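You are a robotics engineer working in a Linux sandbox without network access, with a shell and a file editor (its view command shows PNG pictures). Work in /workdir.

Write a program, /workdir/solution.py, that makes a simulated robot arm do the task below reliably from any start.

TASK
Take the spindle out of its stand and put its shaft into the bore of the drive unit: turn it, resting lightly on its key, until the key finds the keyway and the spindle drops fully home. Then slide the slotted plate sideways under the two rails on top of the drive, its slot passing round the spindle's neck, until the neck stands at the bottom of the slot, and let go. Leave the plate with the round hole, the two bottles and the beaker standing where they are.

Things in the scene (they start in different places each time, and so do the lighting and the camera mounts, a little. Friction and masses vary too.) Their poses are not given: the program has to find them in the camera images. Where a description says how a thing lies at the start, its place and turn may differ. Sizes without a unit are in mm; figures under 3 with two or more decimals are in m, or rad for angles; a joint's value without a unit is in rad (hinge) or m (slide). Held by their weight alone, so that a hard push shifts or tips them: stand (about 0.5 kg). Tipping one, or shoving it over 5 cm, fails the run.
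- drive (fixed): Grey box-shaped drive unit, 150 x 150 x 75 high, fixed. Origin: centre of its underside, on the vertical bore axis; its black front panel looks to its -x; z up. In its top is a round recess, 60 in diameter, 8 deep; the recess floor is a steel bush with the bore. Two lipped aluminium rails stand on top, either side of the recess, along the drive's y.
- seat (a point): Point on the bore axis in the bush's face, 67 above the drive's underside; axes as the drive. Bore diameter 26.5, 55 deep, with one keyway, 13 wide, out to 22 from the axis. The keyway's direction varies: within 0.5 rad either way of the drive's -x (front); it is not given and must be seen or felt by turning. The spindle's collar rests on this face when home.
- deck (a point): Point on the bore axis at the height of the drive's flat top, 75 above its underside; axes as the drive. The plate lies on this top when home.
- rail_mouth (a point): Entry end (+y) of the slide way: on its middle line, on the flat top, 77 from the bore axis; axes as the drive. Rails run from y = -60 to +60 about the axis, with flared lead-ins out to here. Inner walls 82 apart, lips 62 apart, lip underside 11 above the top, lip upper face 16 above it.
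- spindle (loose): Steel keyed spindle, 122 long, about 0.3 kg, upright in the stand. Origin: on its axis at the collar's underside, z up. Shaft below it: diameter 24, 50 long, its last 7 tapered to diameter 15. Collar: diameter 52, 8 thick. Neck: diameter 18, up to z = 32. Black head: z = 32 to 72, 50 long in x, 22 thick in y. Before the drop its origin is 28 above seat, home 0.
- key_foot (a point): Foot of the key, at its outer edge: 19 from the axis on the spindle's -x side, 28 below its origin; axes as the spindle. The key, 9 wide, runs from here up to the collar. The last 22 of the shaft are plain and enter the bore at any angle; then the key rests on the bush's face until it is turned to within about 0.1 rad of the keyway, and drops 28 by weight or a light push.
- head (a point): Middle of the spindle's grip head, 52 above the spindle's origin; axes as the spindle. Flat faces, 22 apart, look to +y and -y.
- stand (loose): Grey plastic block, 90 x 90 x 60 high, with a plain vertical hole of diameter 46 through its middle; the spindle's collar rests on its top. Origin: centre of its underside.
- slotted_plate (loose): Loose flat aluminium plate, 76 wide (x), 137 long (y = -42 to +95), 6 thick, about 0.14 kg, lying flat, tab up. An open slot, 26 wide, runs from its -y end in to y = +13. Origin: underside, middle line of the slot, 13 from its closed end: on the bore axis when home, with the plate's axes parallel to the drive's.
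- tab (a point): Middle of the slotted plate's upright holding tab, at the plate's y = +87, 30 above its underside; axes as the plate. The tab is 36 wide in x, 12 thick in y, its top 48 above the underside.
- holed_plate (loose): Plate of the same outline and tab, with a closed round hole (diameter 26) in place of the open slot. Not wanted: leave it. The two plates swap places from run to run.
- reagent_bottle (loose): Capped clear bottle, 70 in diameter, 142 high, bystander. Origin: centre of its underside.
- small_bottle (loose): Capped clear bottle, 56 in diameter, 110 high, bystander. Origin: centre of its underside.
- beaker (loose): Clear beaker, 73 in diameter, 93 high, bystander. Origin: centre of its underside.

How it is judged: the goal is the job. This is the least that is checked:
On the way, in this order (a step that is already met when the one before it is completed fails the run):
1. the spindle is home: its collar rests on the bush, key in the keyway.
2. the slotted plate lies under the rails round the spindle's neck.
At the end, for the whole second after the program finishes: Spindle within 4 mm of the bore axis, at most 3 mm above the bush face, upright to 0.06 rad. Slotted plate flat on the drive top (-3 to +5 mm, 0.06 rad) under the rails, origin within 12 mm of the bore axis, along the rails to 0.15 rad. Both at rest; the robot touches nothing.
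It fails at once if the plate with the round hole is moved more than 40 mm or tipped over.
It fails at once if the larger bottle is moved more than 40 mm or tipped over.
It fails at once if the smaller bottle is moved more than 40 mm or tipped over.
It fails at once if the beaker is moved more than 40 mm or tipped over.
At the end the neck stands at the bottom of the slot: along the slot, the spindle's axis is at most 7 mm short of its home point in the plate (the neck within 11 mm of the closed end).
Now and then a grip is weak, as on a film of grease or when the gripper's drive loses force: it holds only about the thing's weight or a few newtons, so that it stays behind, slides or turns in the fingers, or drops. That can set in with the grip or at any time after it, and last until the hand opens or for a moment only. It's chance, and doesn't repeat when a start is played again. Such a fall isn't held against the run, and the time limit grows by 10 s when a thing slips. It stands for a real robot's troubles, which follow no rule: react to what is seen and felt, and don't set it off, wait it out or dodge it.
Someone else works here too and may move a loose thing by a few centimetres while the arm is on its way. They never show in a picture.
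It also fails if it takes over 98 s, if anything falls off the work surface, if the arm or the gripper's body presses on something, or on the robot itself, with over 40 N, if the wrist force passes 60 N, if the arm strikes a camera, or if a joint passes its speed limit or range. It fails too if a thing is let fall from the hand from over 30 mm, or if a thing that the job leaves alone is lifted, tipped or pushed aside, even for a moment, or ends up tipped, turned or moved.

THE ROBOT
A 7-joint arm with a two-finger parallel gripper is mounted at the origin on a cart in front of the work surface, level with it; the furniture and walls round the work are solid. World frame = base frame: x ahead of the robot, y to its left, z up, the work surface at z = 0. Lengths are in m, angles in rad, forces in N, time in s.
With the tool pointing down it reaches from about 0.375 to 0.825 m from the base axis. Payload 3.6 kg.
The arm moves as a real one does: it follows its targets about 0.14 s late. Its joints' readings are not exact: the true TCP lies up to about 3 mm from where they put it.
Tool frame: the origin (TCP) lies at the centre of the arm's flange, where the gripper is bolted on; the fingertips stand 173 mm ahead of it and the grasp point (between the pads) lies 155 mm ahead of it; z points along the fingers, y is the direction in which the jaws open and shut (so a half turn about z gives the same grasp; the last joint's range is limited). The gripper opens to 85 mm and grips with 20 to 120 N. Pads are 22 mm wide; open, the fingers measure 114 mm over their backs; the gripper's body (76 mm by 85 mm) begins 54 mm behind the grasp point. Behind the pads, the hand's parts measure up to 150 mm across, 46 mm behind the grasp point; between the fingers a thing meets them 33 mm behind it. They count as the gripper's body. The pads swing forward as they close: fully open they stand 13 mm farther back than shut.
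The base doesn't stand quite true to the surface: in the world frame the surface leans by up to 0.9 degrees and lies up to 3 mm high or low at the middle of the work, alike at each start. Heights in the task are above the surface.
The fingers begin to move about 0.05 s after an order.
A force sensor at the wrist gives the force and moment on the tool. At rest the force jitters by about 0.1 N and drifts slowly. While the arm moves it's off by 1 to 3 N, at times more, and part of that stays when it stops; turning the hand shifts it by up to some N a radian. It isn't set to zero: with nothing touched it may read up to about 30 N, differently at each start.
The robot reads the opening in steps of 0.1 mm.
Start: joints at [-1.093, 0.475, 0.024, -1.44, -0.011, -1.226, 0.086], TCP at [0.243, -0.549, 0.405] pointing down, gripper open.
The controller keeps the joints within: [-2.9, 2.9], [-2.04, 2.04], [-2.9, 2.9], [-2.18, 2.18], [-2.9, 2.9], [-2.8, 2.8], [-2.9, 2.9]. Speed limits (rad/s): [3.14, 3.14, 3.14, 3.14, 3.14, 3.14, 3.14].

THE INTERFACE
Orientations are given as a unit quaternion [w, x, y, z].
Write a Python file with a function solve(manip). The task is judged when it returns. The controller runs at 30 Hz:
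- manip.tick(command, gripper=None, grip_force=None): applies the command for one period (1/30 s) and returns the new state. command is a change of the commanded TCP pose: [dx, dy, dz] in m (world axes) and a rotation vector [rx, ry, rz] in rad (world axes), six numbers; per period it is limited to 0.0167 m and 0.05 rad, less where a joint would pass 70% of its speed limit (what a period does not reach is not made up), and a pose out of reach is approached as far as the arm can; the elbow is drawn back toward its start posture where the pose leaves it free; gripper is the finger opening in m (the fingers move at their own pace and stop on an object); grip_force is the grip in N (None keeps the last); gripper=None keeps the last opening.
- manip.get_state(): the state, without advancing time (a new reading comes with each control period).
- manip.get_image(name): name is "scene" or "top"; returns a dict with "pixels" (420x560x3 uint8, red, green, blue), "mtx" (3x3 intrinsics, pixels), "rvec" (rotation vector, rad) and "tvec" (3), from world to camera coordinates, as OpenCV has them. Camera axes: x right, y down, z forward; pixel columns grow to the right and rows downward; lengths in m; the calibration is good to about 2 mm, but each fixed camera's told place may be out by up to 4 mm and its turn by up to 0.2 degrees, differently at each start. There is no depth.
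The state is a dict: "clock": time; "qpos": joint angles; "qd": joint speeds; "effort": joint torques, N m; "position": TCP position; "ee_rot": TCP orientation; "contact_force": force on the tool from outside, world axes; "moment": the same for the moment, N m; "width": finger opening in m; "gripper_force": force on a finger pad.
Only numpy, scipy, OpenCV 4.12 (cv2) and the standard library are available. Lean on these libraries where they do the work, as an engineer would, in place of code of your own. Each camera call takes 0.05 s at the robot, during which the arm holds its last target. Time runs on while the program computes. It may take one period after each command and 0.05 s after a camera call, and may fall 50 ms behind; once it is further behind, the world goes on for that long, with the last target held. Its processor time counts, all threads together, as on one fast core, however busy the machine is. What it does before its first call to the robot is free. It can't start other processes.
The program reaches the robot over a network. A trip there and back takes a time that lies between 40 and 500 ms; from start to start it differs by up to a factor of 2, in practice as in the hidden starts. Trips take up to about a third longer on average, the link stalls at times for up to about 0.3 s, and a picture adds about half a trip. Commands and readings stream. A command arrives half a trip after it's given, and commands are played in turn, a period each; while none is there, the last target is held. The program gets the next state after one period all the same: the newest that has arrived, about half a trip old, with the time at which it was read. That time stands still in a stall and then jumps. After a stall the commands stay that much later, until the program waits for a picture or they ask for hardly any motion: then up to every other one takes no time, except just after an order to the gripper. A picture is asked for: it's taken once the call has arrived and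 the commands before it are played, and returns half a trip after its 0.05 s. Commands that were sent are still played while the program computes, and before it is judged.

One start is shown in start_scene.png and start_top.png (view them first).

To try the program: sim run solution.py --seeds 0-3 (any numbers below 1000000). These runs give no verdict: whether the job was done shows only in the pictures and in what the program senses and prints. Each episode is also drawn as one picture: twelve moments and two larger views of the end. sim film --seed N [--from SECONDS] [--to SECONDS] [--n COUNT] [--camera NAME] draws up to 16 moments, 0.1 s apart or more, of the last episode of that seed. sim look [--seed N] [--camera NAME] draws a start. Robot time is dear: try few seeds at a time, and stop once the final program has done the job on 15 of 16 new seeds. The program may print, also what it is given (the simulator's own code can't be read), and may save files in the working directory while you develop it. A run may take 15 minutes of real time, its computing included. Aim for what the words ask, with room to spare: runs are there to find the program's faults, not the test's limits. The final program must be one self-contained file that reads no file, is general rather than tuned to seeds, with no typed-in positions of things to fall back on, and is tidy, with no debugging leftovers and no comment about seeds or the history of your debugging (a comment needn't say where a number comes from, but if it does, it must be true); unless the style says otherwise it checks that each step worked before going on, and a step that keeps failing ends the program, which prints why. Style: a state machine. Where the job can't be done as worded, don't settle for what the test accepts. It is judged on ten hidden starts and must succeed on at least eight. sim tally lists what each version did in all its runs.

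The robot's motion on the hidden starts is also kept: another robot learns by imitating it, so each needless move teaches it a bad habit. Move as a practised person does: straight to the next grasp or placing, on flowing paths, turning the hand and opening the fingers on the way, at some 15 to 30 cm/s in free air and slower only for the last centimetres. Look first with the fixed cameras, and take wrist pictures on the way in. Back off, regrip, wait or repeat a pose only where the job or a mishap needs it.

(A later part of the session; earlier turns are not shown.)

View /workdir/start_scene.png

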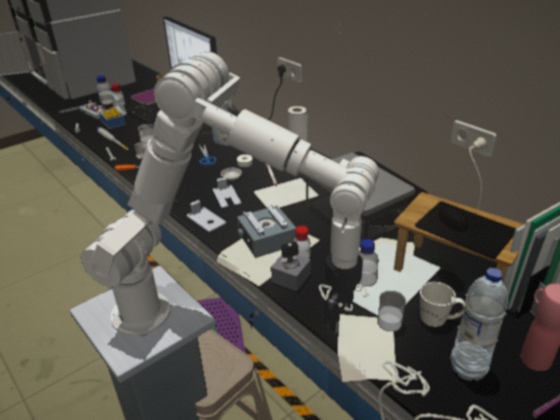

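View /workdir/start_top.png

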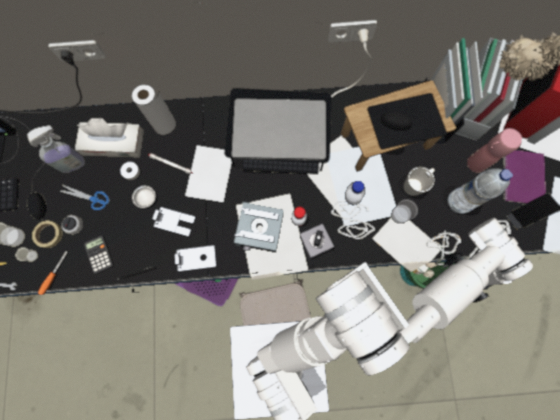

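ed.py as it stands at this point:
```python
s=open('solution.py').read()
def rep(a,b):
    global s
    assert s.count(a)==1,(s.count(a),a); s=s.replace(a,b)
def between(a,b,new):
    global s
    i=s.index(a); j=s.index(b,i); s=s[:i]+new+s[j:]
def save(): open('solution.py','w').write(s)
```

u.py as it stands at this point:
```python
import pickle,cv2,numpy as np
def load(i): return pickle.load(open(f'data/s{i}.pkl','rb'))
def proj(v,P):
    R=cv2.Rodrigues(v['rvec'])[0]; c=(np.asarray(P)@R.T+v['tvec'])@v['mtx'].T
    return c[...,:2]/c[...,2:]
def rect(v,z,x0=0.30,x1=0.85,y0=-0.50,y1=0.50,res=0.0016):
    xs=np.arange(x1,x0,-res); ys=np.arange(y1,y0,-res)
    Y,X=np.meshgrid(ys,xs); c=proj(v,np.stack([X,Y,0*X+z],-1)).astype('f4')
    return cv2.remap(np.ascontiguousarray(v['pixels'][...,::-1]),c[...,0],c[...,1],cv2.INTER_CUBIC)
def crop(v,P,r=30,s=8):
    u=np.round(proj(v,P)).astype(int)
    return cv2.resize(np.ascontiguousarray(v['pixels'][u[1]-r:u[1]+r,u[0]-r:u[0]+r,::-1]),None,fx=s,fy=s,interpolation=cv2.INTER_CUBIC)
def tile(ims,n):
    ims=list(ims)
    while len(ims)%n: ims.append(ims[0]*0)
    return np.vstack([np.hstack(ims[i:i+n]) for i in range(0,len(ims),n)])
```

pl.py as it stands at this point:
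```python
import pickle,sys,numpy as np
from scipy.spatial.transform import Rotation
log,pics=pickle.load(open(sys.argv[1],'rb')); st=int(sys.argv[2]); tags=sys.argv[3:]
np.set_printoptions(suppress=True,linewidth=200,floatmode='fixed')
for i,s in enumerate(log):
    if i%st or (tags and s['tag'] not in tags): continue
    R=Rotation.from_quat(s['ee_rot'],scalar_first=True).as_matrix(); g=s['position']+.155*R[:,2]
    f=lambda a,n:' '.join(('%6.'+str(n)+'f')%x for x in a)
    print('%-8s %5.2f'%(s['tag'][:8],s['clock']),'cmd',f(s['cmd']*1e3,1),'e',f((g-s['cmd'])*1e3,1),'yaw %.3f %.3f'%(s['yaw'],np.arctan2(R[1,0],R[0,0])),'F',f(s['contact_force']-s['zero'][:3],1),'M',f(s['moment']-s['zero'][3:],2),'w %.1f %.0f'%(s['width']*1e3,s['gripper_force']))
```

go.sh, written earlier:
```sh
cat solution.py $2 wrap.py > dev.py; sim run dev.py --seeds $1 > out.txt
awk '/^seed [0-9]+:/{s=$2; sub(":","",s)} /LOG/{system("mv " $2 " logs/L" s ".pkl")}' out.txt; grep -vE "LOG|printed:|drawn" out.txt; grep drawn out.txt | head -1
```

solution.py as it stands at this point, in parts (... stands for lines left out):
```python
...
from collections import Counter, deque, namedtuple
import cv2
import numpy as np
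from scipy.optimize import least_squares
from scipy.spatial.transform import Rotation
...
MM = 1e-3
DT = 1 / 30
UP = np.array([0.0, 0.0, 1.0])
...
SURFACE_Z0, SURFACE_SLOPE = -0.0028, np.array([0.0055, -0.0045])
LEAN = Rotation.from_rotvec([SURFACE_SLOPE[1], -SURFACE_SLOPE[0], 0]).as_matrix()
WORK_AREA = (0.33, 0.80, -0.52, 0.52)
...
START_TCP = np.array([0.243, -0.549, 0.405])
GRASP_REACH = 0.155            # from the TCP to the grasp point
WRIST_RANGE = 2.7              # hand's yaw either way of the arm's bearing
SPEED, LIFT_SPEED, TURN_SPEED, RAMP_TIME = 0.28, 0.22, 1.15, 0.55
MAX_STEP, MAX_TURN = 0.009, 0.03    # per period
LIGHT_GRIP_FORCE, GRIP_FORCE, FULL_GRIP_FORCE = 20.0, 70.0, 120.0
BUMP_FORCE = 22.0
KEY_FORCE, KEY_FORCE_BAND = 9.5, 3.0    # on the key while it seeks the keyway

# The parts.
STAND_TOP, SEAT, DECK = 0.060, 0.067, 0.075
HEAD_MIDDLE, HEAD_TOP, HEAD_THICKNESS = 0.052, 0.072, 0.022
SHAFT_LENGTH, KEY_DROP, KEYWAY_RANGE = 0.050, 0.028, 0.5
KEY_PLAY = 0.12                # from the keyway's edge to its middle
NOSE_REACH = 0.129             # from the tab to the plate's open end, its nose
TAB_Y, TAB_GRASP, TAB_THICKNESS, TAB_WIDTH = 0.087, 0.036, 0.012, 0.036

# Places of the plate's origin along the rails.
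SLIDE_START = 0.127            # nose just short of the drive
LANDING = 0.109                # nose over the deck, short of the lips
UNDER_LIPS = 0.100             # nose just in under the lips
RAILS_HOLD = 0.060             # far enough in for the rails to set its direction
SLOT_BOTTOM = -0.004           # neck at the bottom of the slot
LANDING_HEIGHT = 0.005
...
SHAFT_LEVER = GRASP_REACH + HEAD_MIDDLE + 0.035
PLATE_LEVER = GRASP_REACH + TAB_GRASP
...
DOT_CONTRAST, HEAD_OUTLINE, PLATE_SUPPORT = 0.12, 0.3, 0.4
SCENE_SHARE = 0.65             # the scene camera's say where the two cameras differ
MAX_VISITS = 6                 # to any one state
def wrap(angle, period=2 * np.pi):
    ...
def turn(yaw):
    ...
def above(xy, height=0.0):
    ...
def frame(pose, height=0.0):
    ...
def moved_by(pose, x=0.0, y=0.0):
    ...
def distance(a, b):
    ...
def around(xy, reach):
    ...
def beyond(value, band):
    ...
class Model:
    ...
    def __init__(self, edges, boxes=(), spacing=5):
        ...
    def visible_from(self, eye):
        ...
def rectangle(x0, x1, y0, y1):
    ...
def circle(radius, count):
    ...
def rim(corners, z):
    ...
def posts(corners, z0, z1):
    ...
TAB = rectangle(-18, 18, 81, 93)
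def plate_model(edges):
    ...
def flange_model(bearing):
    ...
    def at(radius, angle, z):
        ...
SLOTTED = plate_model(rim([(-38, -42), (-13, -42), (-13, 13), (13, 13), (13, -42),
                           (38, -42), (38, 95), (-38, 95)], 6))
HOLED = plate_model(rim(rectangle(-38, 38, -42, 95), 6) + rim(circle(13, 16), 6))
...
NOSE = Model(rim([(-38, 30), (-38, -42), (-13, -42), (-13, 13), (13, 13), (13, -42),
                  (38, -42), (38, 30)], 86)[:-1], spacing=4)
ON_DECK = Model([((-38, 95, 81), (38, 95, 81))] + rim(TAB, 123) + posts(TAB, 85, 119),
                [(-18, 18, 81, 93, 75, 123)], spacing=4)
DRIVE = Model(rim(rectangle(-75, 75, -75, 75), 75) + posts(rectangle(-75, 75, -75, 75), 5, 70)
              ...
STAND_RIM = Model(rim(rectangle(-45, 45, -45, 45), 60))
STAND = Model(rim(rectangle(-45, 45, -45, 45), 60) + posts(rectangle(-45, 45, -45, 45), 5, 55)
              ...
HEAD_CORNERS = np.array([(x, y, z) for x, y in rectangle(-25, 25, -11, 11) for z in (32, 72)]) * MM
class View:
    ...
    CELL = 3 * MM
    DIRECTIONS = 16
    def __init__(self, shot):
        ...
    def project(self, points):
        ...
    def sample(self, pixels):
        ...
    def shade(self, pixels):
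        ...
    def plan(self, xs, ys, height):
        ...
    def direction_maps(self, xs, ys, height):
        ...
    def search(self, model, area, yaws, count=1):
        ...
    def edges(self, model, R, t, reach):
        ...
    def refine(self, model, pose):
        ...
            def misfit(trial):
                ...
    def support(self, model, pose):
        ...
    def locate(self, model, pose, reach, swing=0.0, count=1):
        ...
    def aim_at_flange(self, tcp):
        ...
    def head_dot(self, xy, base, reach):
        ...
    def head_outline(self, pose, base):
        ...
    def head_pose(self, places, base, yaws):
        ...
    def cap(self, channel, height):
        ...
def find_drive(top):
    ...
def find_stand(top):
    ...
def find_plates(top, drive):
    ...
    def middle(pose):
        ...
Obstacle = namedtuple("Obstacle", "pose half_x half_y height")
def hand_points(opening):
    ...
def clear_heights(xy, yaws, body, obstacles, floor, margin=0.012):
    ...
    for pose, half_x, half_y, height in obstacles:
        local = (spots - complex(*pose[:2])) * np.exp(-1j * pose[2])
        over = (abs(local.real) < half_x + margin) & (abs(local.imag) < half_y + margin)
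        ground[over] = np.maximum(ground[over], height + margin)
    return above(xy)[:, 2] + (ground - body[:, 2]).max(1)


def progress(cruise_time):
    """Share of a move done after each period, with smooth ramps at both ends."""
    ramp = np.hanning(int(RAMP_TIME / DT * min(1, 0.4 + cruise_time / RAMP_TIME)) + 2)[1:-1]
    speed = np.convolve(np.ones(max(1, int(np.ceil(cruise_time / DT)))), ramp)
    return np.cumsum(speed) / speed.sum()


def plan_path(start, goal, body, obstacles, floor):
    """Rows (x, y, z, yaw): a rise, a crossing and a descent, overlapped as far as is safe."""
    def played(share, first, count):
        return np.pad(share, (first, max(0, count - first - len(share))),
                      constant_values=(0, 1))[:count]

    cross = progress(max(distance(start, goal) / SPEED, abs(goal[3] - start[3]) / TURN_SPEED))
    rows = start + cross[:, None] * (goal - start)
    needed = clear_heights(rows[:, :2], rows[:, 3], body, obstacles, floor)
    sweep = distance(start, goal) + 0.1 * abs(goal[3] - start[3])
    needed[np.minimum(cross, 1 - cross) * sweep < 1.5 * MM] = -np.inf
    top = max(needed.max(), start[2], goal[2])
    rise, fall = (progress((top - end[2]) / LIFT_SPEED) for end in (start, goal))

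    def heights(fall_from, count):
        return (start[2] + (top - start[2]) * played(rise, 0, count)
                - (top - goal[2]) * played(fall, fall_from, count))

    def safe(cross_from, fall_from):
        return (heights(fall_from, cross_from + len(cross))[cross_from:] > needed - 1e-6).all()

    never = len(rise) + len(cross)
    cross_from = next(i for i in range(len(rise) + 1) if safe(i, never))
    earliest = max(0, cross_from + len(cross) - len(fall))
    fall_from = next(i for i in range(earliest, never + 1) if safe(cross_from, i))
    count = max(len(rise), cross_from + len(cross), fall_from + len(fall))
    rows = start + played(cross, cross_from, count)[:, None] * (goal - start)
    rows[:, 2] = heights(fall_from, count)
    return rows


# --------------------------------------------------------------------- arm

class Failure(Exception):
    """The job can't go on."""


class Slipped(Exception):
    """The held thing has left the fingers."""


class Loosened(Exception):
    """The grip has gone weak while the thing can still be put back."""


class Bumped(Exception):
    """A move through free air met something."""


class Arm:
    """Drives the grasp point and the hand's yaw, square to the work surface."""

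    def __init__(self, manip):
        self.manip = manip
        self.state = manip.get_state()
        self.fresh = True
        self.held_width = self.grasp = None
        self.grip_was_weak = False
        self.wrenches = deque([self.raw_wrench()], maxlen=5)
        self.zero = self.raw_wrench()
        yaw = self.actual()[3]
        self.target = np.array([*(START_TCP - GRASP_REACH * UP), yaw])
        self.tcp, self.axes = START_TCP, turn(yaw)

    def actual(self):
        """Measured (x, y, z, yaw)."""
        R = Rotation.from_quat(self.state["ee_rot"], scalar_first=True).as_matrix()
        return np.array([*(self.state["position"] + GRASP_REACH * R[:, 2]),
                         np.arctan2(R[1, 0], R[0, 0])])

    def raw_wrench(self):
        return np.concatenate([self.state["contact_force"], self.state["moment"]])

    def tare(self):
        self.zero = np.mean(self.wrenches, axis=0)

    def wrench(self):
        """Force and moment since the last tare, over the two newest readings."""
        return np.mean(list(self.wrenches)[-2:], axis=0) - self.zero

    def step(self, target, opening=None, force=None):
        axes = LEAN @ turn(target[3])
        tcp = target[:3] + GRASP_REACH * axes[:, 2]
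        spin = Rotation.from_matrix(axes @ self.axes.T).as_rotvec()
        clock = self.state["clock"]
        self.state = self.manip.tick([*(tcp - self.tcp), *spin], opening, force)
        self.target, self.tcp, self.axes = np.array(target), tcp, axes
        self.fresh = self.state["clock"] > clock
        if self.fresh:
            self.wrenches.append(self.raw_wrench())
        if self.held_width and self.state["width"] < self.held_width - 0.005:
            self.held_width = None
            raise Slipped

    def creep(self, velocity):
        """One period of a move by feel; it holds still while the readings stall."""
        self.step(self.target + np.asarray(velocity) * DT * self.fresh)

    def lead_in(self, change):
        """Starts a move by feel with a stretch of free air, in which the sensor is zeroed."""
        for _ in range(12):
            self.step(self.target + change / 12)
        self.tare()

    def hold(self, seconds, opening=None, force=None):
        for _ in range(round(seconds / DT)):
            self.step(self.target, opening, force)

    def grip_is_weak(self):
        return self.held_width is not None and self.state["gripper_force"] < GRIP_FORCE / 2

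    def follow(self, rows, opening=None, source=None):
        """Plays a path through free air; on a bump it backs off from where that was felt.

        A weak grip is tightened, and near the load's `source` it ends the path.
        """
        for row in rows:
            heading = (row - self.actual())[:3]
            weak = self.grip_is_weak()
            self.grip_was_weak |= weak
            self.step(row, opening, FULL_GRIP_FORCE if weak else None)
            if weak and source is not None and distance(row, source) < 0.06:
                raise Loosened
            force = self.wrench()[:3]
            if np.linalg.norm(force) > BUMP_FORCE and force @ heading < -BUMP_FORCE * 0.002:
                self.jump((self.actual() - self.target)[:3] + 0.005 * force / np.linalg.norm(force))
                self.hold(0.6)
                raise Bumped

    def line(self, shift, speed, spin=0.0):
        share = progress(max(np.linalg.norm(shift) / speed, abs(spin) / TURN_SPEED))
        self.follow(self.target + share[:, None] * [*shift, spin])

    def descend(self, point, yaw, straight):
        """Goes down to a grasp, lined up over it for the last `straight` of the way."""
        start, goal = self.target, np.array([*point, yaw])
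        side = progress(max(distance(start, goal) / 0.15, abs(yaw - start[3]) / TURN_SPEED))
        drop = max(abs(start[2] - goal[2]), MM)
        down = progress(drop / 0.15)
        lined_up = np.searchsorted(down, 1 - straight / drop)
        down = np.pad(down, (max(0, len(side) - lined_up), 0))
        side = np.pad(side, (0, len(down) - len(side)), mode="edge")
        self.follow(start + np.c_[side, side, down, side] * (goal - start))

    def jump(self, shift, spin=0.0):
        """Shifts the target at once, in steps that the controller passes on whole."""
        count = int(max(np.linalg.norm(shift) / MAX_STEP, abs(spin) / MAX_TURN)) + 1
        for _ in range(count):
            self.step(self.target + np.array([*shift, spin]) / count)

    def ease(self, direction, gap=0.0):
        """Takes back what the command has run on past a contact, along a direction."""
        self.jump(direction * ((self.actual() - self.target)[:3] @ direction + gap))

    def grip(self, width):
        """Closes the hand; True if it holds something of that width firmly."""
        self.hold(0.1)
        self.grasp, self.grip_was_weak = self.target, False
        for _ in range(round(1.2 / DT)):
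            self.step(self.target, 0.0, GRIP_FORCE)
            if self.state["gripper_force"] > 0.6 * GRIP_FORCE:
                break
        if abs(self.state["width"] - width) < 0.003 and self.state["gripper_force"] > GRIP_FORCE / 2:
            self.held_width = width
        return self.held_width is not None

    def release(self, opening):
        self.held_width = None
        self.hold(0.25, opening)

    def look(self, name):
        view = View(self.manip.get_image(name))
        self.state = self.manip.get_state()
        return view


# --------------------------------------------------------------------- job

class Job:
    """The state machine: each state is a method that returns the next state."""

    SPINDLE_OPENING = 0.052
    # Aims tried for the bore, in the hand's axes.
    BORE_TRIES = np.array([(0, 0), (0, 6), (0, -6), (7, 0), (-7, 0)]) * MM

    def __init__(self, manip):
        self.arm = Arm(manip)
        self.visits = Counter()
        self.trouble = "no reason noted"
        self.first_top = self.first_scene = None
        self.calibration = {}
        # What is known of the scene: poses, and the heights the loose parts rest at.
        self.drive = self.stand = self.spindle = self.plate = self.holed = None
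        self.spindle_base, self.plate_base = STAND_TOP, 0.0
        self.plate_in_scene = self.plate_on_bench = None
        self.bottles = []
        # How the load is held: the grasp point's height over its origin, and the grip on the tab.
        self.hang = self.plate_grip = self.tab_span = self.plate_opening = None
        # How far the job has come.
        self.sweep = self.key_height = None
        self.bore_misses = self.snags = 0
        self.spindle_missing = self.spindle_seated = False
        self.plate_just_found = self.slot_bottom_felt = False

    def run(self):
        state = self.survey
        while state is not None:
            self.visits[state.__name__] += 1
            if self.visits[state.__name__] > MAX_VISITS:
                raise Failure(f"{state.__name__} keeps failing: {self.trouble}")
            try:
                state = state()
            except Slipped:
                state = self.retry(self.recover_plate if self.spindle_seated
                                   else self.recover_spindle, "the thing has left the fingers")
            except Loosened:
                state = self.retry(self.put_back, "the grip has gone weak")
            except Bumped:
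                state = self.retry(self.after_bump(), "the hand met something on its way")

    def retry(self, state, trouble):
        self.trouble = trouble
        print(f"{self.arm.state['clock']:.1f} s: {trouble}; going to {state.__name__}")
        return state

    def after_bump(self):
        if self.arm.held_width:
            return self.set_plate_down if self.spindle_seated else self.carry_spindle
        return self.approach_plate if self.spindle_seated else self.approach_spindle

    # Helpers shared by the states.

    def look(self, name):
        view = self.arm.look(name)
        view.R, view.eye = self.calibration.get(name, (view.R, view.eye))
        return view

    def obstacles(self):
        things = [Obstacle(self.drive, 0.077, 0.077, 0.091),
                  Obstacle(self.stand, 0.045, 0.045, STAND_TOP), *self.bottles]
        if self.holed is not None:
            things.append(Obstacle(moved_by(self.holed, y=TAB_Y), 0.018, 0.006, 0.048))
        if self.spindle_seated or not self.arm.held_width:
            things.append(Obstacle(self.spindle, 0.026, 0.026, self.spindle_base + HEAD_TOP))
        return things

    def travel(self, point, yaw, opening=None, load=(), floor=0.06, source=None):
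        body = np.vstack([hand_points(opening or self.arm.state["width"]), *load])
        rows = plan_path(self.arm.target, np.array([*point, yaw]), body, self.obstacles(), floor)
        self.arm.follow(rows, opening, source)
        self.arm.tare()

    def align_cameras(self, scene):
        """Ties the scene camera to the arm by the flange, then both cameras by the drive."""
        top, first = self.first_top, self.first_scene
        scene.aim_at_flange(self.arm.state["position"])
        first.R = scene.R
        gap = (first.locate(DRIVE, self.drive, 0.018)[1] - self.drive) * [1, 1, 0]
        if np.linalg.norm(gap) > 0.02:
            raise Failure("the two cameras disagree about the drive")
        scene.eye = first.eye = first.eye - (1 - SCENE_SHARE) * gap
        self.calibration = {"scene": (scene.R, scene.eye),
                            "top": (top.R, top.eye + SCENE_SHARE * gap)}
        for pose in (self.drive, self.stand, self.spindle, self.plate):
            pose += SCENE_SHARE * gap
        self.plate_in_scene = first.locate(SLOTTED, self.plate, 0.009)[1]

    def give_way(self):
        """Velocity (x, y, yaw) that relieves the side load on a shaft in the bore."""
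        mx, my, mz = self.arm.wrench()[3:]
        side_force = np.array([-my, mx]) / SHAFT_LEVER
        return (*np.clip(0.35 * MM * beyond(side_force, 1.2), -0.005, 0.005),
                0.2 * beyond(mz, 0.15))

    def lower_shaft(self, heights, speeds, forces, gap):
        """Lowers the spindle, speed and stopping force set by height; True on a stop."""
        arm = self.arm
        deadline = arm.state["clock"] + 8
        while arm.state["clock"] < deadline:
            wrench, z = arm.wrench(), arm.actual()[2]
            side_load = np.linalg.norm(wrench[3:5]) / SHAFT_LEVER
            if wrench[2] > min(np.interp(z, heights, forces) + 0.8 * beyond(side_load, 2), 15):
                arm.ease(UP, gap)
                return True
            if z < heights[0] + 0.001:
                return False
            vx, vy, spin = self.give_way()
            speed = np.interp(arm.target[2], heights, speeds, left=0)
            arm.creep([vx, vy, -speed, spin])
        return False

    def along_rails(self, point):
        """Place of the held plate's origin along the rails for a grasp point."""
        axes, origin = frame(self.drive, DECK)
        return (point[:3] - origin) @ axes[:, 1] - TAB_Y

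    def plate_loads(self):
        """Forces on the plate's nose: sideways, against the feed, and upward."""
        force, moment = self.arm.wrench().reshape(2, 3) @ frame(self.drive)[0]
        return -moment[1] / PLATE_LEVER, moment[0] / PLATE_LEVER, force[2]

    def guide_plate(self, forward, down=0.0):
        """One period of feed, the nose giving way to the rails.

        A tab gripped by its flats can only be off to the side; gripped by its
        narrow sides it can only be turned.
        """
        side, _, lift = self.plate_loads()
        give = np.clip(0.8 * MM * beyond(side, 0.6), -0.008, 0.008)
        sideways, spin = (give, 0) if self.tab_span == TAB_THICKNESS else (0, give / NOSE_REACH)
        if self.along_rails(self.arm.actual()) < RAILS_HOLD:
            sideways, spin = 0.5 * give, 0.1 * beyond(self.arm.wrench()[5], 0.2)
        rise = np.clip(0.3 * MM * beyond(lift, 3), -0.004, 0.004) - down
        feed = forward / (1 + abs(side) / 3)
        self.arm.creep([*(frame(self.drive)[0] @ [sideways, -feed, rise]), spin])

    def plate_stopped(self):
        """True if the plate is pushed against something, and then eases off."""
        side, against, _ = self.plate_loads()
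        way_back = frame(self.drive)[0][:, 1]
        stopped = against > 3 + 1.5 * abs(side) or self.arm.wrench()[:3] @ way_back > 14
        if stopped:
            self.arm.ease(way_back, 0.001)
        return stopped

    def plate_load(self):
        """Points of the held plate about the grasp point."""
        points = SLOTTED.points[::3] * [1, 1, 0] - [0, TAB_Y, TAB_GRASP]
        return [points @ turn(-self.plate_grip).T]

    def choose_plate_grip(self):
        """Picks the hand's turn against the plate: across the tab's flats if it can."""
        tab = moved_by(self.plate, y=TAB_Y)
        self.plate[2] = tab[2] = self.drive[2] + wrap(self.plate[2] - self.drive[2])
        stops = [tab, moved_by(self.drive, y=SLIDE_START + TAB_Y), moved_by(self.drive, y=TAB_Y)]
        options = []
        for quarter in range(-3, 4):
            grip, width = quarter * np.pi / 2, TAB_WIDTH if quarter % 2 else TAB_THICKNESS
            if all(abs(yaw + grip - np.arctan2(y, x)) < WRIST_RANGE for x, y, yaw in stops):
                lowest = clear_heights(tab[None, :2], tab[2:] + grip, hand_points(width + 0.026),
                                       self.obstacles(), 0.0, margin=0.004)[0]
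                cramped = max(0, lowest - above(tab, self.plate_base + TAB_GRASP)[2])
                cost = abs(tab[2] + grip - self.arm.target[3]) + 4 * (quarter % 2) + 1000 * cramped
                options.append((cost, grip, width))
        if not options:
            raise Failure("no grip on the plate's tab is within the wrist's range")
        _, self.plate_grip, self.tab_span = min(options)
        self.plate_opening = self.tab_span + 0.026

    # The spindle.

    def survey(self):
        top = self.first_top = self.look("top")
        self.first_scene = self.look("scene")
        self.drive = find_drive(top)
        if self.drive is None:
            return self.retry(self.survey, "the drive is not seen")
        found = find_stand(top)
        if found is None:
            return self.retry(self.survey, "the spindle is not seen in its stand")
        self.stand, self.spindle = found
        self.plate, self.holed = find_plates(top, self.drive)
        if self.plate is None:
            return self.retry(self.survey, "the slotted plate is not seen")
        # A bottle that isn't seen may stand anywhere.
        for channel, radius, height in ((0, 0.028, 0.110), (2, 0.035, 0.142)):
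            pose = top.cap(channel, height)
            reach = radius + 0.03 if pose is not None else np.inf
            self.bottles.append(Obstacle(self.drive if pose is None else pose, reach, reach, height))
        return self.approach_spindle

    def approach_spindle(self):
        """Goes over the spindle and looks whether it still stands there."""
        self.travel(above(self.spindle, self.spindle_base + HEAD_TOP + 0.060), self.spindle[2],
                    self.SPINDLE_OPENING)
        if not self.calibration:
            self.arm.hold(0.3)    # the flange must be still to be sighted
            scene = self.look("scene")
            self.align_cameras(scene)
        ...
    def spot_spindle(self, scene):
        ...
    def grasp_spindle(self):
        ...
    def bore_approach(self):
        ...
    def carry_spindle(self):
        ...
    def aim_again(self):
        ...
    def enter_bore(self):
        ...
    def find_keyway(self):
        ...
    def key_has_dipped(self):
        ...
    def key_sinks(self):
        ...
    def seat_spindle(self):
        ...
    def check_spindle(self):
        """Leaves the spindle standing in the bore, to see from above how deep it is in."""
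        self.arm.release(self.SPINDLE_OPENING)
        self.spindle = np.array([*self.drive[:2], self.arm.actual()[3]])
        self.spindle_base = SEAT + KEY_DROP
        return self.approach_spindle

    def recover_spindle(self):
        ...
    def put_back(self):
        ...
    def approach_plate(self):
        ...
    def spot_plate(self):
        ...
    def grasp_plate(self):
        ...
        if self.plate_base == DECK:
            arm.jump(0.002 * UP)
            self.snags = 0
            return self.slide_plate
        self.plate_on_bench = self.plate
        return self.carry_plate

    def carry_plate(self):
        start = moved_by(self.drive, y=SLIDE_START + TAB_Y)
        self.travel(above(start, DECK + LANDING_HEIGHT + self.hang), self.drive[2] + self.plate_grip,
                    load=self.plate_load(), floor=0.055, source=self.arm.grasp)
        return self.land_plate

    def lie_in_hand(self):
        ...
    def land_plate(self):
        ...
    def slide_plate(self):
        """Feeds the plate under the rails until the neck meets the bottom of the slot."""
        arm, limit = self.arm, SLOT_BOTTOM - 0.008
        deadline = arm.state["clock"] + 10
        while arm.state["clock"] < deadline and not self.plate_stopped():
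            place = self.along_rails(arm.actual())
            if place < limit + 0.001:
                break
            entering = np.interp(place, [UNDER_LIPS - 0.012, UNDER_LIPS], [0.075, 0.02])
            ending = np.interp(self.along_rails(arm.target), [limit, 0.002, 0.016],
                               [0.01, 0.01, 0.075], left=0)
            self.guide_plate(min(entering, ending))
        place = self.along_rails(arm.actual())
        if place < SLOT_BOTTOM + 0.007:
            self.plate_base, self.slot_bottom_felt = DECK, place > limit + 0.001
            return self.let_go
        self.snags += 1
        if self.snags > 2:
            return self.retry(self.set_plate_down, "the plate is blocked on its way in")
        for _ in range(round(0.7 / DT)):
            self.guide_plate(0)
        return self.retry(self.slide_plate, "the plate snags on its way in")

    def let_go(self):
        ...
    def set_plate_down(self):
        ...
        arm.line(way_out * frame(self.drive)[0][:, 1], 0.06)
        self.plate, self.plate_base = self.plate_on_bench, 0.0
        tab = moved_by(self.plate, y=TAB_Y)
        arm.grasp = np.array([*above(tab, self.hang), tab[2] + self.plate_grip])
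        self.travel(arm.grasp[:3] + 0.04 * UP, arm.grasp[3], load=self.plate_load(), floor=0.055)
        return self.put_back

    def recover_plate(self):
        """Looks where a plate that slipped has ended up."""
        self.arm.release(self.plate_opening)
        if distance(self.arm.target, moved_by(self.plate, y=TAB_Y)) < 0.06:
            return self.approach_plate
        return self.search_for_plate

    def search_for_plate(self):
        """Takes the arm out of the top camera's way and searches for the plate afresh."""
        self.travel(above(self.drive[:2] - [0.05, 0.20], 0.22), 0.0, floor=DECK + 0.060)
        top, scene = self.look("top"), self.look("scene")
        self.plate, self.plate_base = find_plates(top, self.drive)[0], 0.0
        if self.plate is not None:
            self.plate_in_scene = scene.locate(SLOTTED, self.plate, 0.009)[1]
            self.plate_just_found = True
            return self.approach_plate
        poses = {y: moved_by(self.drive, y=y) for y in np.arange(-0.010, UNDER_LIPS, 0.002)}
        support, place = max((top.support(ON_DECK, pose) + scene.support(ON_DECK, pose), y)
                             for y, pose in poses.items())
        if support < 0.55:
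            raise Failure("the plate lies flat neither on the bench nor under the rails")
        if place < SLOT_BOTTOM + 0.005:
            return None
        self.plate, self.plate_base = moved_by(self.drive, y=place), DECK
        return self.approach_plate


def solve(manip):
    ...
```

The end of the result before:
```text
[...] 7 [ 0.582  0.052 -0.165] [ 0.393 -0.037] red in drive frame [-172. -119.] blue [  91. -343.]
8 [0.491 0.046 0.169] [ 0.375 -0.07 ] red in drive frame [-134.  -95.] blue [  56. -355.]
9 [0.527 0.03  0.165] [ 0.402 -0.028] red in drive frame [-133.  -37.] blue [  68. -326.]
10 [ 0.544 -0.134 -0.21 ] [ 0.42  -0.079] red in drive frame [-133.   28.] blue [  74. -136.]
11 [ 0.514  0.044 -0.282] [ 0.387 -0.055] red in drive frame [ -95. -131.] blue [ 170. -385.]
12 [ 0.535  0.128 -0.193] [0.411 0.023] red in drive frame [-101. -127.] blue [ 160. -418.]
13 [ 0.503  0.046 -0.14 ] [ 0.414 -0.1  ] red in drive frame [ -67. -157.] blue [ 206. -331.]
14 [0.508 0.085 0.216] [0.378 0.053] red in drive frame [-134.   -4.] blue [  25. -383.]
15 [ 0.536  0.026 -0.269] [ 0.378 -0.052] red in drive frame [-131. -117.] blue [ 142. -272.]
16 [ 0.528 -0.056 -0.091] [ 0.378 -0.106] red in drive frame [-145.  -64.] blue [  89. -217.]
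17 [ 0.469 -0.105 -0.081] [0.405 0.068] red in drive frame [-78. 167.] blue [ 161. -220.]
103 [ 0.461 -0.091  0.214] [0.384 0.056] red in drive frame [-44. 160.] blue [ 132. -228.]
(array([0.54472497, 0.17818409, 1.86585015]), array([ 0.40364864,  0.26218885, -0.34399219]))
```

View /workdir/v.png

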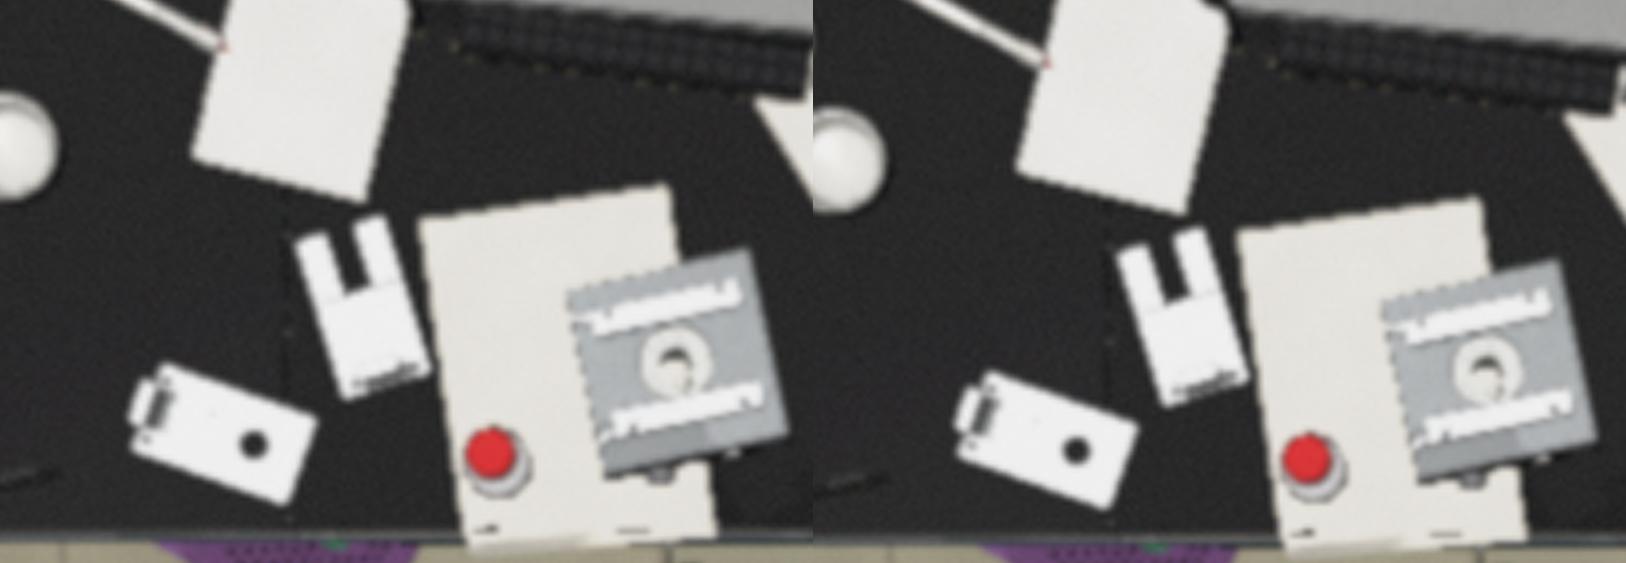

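```bash
cd /workdir && python - <<'EOF'
import ed
from ed import rep,between,save
def in_range(a,b):
    i=ed.s.index(a); j=ed.s.index(b,i); ed.s=ed.s[:i]+ed.s[i:j].replace("self.drive","self.way")+ed.s[j:]
in_range("    def along_rails","    # The spindle.")
in_range("    def carry_plate","    def recover_plate")
rep("poses = {y: moved_by(self.drive, y=y)","poses = {y: moved_by(self.way, y=y)")
rep("moved_by(self.drive, y=place), DECK","moved_by(self.way, y=place), DECK")
rep("""    def look(self, name):
        view = self.arm.look(name)""","""    @property
    def way(self):
        \"\"\"The drive's pose, turned so that the plate comes in from its +y.\"\"\"
        return self.drive + [0, 0, self.entry]

    def look(self, name):
        view = self.arm.look(name)""")
rep("        self.bottles = []\n","        self.bottles, self.entry = [], 0.0\n")
between("        # A bottle that isn't seen may","        return self.approach_spindle\n\n    def approach_spindle","""        seen = []
        for channel, radius, height in ((0, 0.028, 0.110), (2, 0.035, 0.142)):
            pose = top.cap(channel, height)
            if pose is None:    # a bottle that isn't seen may stand anywhere
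                self.bottles.append(Obstacle(self.drive, np.inf, np.inf, height))
            else:
                self.bottles.append(Obstacle(pose, radius + 0.03, radius + 0.03, height))
                seen.append((pose, radius))
        self.entry = choose_entry(self.drive, seen)
        if self.entry is None:
            return self.retry(self.survey, "bottles block the plate's way at both ends of the rails")
        if self.entry:
            print("A bottle stands before the rails' mouth: the plate goes in from their other end.")
""")
rep("""        seen = []
""","""        self.bottles, seen = [], []
""")
rep("""def progress(cruise_time):""","""def choose_entry(drive, bottles, margin=0.005):
    \"\"\"0 if the plate has room at the rails' mouth, else pi for their other end, else None.\"\"\"
    def room(entry, pose, radius):
        x, y, _ = (pose - drive) @ turn(drive[2] + entry)
        return np.hypot(beyond(x, PLATE_HALF_WIDTH), y - np.clip(y, 0, SLIDE_START + PLATE_BACK)) - radius

    return next((entry for entry in (0.0, np.pi)
                 if all(room(entry, *bottle) > margin for bottle in bottles)), None)


def progress(cruise_time):""")
rep("NOSE_REACH = 0.129 ","PLATE_HALF_WIDTH, PLATE_BACK = 0.038, 0.095\nNOSE_REACH = 0.129 ")
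between("        if self.snags > 2:","        return self.retry(self.slide_plate","""        if self.snags > 3:
            return self.retry(self.set_plate_down, "the plate is blocked on its way in")
        if place > RAILS_HOLD:
            # The twist tells which of the prongs has met a rail's end.
            arm.line(frame(self.way)[0] @ [-0.0025 * np.sign(arm.wrench()[5]), 0.002, 0], 0.015)
        for _ in range(round(0.4 / DT)):
            self.guide_plate(0)
""")
save()
EOF
grep -n "self.way\|self.drive" solution.py | sed -n '1,70p' | cut -c1-140; python - <<'EOF'
from solution import *
from u import *
for k in [*range(18),103]:
    top=View(load(k)['top']); dr=find_drive(top); print(k,choose_entry(dr,[(top.cap(0,.11),.028),(top.cap(2,.142),.035)]),end='; ')
EOF
cat > x6.py <<'EOF'

_li=Job.lie_in_hand
def li(self):
    r=_li(self); print('mouth',r.round(4)); return r
Job.lie_in_hand=li
EOF
bash go.sh 103 x6.py
```

```text
616:        self.drive = self.stand = self.spindle = self.plate = self.holed = None
659:        return self.drive + [0, 0, self.entry]
667:        things = [Obstacle(self.drive, 0.077, 0.077, 0.091),
686:        gap = (first.locate(DRIVE, self.drive, 0.018)[1] - self.drive) * [1, 1, 0]
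692:        for pose in (self.drive, self.stand, self.spindle, self.plate):
722:        axes, origin = frame(self.way, DECK)
727:        force, moment = self.arm.wrench().reshape(2, 3) @ frame(self.way)[0]
743:        self.arm.creep([*(frame(self.way)[0] @ [sideways, -feed, rise]), spin])
748:        way_back = frame(self.way)[0][:, 1]
762:        self.plate[2] = tab[2] = self.way[2] + wrap(self.plate[2] - self.way[2])
763:        stops = [tab, moved_by(self.way, y=SLIDE_START + TAB_Y), moved_by(self.way, y=TAB_Y)]
783:        self.drive = find_drive(top)
784:        if self.drive is None:
790:        self.plate, self.holed = find_plates(top, self.drive)
797:                self.bottles.append(Obstacle(self.drive, np.inf, np.inf, height))
801:        self.entry = choose_entry(self.drive, seen)
829:            places = self.drive[:2] + np.array([(0, 0), *circle(3, 6), *circle(6, 6)]) * MM
830:            yaws = self.drive[2] + np.arange(-0.75, 0.8, 0.25)
836:                self.spindle[:2] = self.drive[:2]
860:        self.sweep = 1 if self.arm.target[3] < self.drive[2] else -1
861:        pose = self.drive - [0, 0, self.sweep * (KEYWAY_RANGE - 0.05)]
883:        home = above(self.drive, SEAT + self.hang)[2]
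911:            if self.sweep * (arm.target[3] - self.drive[2]) > KEYWAY_RANGE + 0.15:
942:        error = across * ((self.spindle - self.drive) @ across)
943:        self.drive, self.plate = self.drive + error, self.plate + error
952:        self.spindle = np.array([*self.drive[:2], self.arm.actual()[3]])
958:        if distance(self.arm.target, self.drive) < 0.03:
1018:        start = moved_by(self.way, y=SLIDE_START + TAB_Y)
1019:        self.travel(above(start, DECK + LANDING_HEIGHT + self.hang), self.way[2] + self.plate_grip,
1030:        axis = turn(self.way[2])[:, 0]
1037:        arm.lead_in(self.lie_in_hand() - [*(0.007 * frame(self.way)[0][:, 1]), 0])
1073:            arm.line(frame(self.way)[0] @ [-0.0025 * np.sign(arm.wrench()[5]), 0.002, 0], 0.015)
1091:        arm.line(way_out * frame(self.way)[0][:, 1], 0.06)
1107:        self.travel(above(self.drive[:2] - [0.05, 0.20], 0.22), 0.0, floor=DECK + 0.060)
1109:        self.plate, self.plate_base = find_plates(top, self.drive)[0], 0.0
1114:        poses = {y: moved_by(self.way, y=y) for y in np.arange(-0.010, UNDER_LIPS, 0.002)}
1121:        self.plate, self.plate_base = moved_by(self.way, y=place), DECK
0 0.0; 1 0.0; 2 0.0; 3 0.0; 4 0.0; 5 0.0; 6 0.0; 7 0.0; 8 0.0; 9 0.0; 10 0.0; 11 0.0; 12 0.0; 13 0.0; 14 0.0; 15 0.0; 16 0.0; 17 0.0; 103 3.141592653589793; seed 103: ran (34.58 s, 0.27 s of it while the program computed)
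  peaks (forces smoothed over 0.04 s; joint_speed as a share of its limit): {'wrist_N': 14.02, 'joint_speed': 0.47}; upsets: ['slotted_plate was moved 18 mm at 16.0 s']
    A bottle stands before the rails' mouth: the plate goes in from their other end.
    mouth [0. 0. 0. 0.]
    26.3 s: the plate snags on its way in; going to slide_plate
    28.0 s: the plate snags on its way in; going to slide_plate
    Done: the spindle is home and the plate is locked round its neck.
    approach_spindle@0.8(3N) grasp_spindle@3.4(17N) carry_spindle@5.1(6N) enter_bore@7.0(10N) find_keyway@9.8(18N) seat_spindle@12.5(16N) approach_plate@14.5(19N) grasp_plate@17.0(3N) carry_plate@18.5(18N) land_plate@21.6(3N) slide_plate@24.4(9N) let_go@31.7(8N)
1 run
seed 103 drawn, picture: /workdir/pics/film_62_103.png
```

View /workdir/pics/film_62_103.png

```bash
cd /workdir && sim tally | tail -2; python pl.py logs/L103.pkl 5 slide_plate | cut -c1-150 | head -36; python - <<'EOF'
import pickle,numpy as np,cv2
from u import *
log,pics=pickle.load(open('logs/L103.pkl','rb'))
p=[p for p in pics if p[3]=='land_plate'][0]; d=p[4]['drive']
cv2.imwrite('v.png',tile([crop(p[1],[d[0],d[1]-.1,0.08],50,6),crop(pics[-2][1],[d[0],d[1],0.08],50,6),crop(pics[-1][1],[d[0],d[1],0.08],50,6)],3))
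EOF
```

View /workdir/v.png

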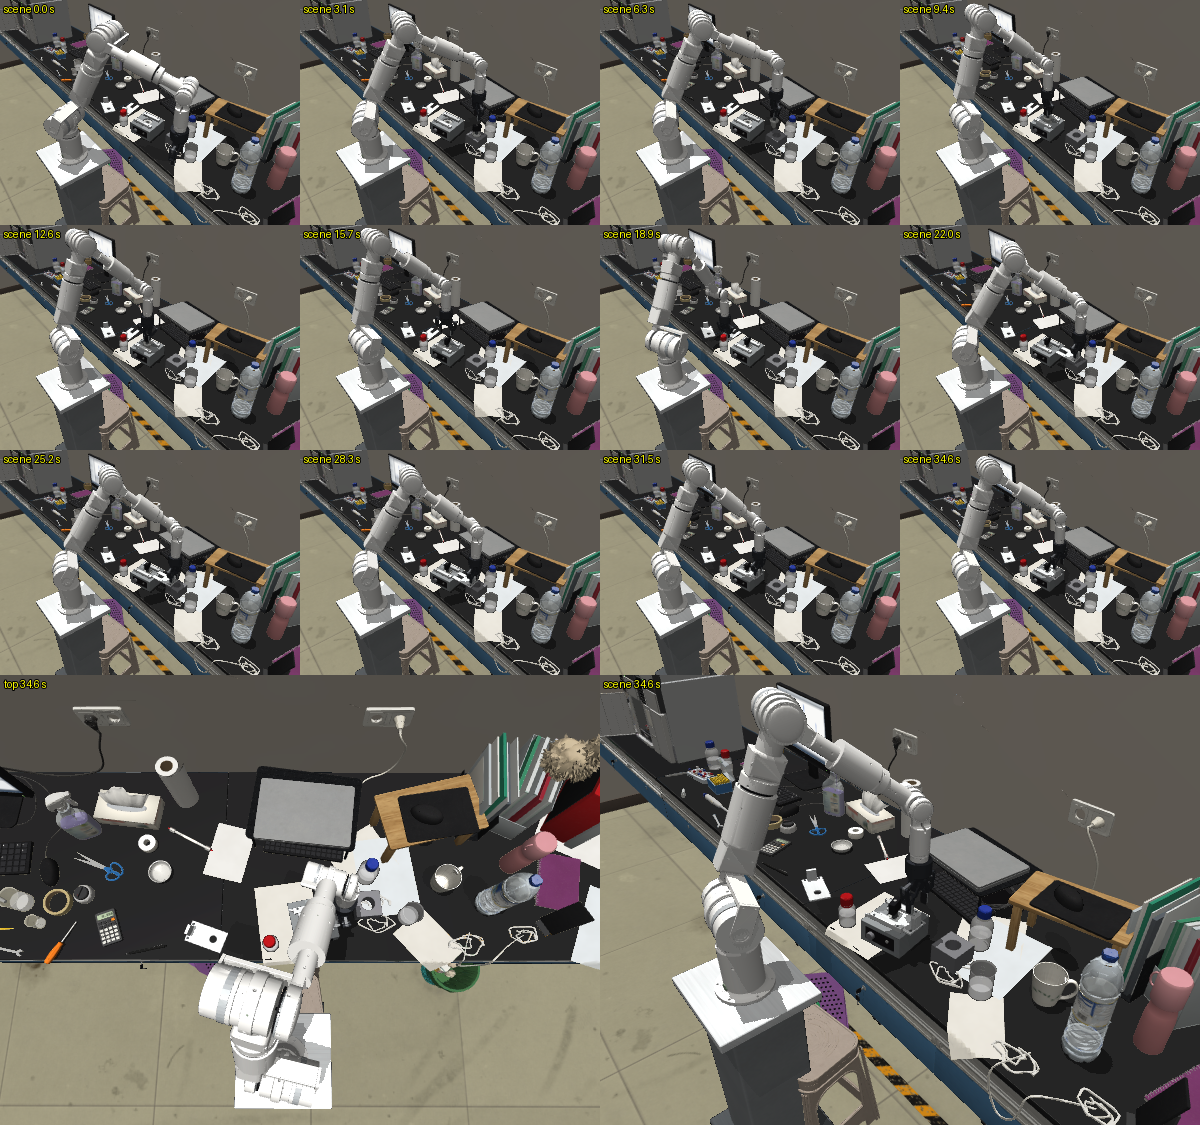

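```text
version 18, dev.py: 1 runs, on seeds 103; peak wrist force 14 N, highest fall 0 mm, largest shift of a thing to be left alone 0 mm
The program as it stands hasn't run.
slide_pl 24.45 cmd  502.9 -288.7  113.2 e   -0.3   -0.3   -2.4 yaw 1.785 1.779 F    0.5   -0.3    2.8 M   0.28   0.03  -0.05 w 34.8 70
slide_pl 24.62 cmd  502.2 -285.6  113.2 e    0.0   -3.6   -3.4 yaw 1.785 1.778 F    1.0   -0.4    4.9 M   0.53  -0.02  -0.09 w 34.8 71
slide_pl 24.78 cmd  501.7 -283.0  113.3 e    0.1   -5.8   -3.3 yaw 1.785 1.778 F    0.0   -1.2    5.4 M   0.39  -0.04  -0.01 w 34.8 71
slide_pl 24.95 cmd  501.1 -280.4  113.4 e    0.3   -4.7   -2.6 yaw 1.784 1.780 F    0.3   -0.5    3.1 M   0.24  -0.05  -0.01 w 34.8 70
slide_pl 25.12 cmd  500.5 -277.6  113.4 e    0.5   -4.5   -1.7 yaw 1.784 1.782 F    0.1   -1.4    0.9 M  -0.21   0.00  -0.00 w 34.8 70
slide_pl 25.28 cmd  499.8 -274.6  113.4 e    0.7   -6.9   -0.4 yaw 1.784 1.781 F    1.4   -4.2    0.3 M  -0.85  -0.34  -0.27 w 34.8 70
slide_pl 25.45 cmd  501.5 -282.6  113.4 e   -2.7    1.2    0.3 yaw 1.784 1.776 F    2.0   -7.2    0.3 M  -1.43  -0.43  -0.38 w 34.8 70
slide_pl 25.62 cmd  500.7 -283.6  113.4 e   -2.0    1.9    1.0 yaw 1.784 1.779 F    0.4   -2.9   -0.7 M  -0.79  -0.04  -0.10 w 34.8 70
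slide_pl 25.78 cmd  499.7 -284.7  113.4 e    1.1    3.0    1.2 yaw 1.784 1.783 F    0.1   -3.8    0.1 M  -0.82   0.02  -0.04 w 34.8 70
slide_pl 25.94 cmd  499.5 -284.9  113.4 e    1.3    3.1    0.2 yaw 1.784 1.781 F    0.1   -2.5    0.2 M  -0.55  -0.01  -0.05 w 34.8 70
slide_pl 26.10 cmd  499.5 -284.9  113.4 e    0.5    2.7   -0.5 yaw 1.784 1.780 F    0.0    0.2   -0.2 M  -0.05  -0.03  -0.02 w 34.8 70
slide_pl 26.27 cmd  499.5 -284.9  113.4 e    0.1    1.8   -0.6 yaw 1.784 1.780 F    0.1    0.3    0.0 M   0.00  -0.01   0.01 w 34.8 70
slide_pl 26.45 cmd  499.1 -283.0  113.4 e    0.2   -1.1   -0.5 yaw 1.784 1.779 F    0.0    0.1   -0.1 M   0.01  -0.01   0.00 w 34.8 70
slide_pl 26.62 cmd  498.4 -279.8  113.4 e    0.6   -5.0   -0.4 yaw 1.784 1.778 F    0.2    0.1    0.0 M   0.01  -0.00  -0.00 w 34.8 70
slide_pl 26.76 cmd  497.7 -276.6  113.4 e    1.8   -7.5   -0.3 yaw 1.784 1.779 F    0.0    0.4   -0.1 M  -0.01   0.02  -0.00 w 34.8 70
slide_pl 26.95 cmd  497.0 -273.4  113.4 e    1.7   -8.5   -1.2 yaw 1.784 1.778 F    2.3   -4.8    1.5 M  -0.80  -0.46  -0.36 w 34.8 70
slide_pl 27.12 cmd  499.1 -283.0  113.4 e   -2.4    6.5   -1.6 yaw 1.784 1.779 F    1.0    2.4   -0.2 M   0.24  -0.07  -0.01 w 34.8 70
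slide_pl 27.27 cmd  498.4 -283.8  113.4 e   -0.6   12.1   -1.4 yaw 1.784 1.792 F   -1.5    0.5   -0.9 M   0.06   0.33   0.17 w 34.8 70
slide_pl 27.43 cmd  497.4 -285.1  113.4 e    0.1    1.7    1.1 yaw 1.784 1.777 F   -0.3   -0.8   -0.6 M  -0.06   0.02  -0.00 w 34.8 70
slide_pl 27.62 cmd  497.1 -285.4  113.4 e    2.1    2.9    0.4 yaw 1.784 1.781 F   -0.3    0.5   -0.6 M   0.00   0.01   0.00 w 34.8 70
slide_pl 27.77 cmd  497.1 -285.4  113.4 e    1.6    2.8   -0.1 yaw 1.784 1.783 F    0.1   -0.2   -0.5 M   0.01   0.01  -0.00 w 34.8 70
slide_pl 27.95 cmd  497.1 -285.4  113.4 e    0.2    1.0   -0.4 yaw 1.784 1.781 F   -0.1    0.1   -0.7 M  -0.00   0.00  -0.00 w 34.8 70
slide_pl 28.10 cmd  496.8 -284.1  113.4 e   -0.2   -1.8   -0.3 yaw 1.784 1.778 F    0.2   -0.1   -0.4 M   0.00  -0.01  -0.01 w 34.8 70
slide_pl 28.27 cmd  496.1 -280.9  113.4 e   -0.3   -6.3   -0.3 yaw 1.784 1.775 F    0.0    0.1   -0.1 M   0.00  -0.01  -0.01 w 34.8 70
slide_pl 28.45 cmd  495.4 -277.7  113.4 e    1.1   -8.0   -0.3 yaw 1.784 1.776 F    0.5    0.2   -0.5 M  -0.01  -0.03  -0.01 w 34.8 70
slide_pl 28.62 cmd  494.7 -274.6  113.4 e    1.1   -6.2   -1.9 yaw 1.784 1.779 F    0.1   -0.3    1.0 M   0.10  -0.03  -0.01 w 34.8 70
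slide_pl 28.75 cmd  493.9 -270.6  113.3 e    1.4   -7.0   -1.4 yaw 1.784 1.780 F    0.5   -0.2    0.4 M  -0.01  -0.01  -0.01 w 34.8 70
slide_pl 28.94 cmd  492.4 -264.1  113.3 e    2.1   -9.5   -0.7 yaw 1.784 1.780 F    0.1   -0.1   -0.1 M  -0.01  -0.01  -0.01 w 34.8 70
slide_pl 29.12 cmd  490.3 -254.5  113.2 e    3.1  -14.4   -0.3 yaw 1.784 1.780 F    0.2    0.0   -0.6 M  -0.01  -0.01  -0.00 w 34.8 70
slide_pl 29.27 cmd  487.8 -242.6  113.2 e    4.2  -19.5   -0.2 yaw 1.784 1.780 F    0.2    0.2    0.1 M  -0.01  -0.01  -0.02 w 34.8 70
slide_pl 29.45 cmd  485.1 -230.5  113.1 e    4.6  -20.9   -0.2 yaw 1.784 1.780 F   -0.0   -0.2   -0.1 M   0.00  -0.01  -0.00 w 34.8 70
slide_pl 29.62 cmd  482.5 -218.3  113.0 e    4.7  -21.2   -0.1 yaw 1.784 1.780 F    0.2   -0.0   -0.1 M   0.00  -0.01  -0.01 w 34.8 70
slide_pl 29.78 cmd  479.9 -206.2  113.0 e    4.7  -21.2   -0.1 yaw 1.784 1.780 F    0.5   -0.4    0.4 M   0.00  -0.00  -0.00 w 34.8 70
slide_pl 29.94 cmd  477.3 -194.5  112.9 e    4.7  -21.4   -0.2 yaw 1.784 1.780 F    0.1   -0.5    0.3 M  -0.00   0.01  -0.01 w 34.8 70
slide_pl 30.12 cmd  476.0 -188.2  112.9 e    3.3  -15.1   -0.2 yaw 1.784 1.780 F   -0.2   -0.1   -0.5 M  -0.00  -0.00  -0.00 w 34.8 70
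slide_pl 30.27 cmd  475.4 -185.5  112.8 e    2.0   -7.8   -0.2 yaw 1.784 1.781 F   -0.2    0.0   -0.5 M   0.01   0.01  -0.00 w 34.8 70
```

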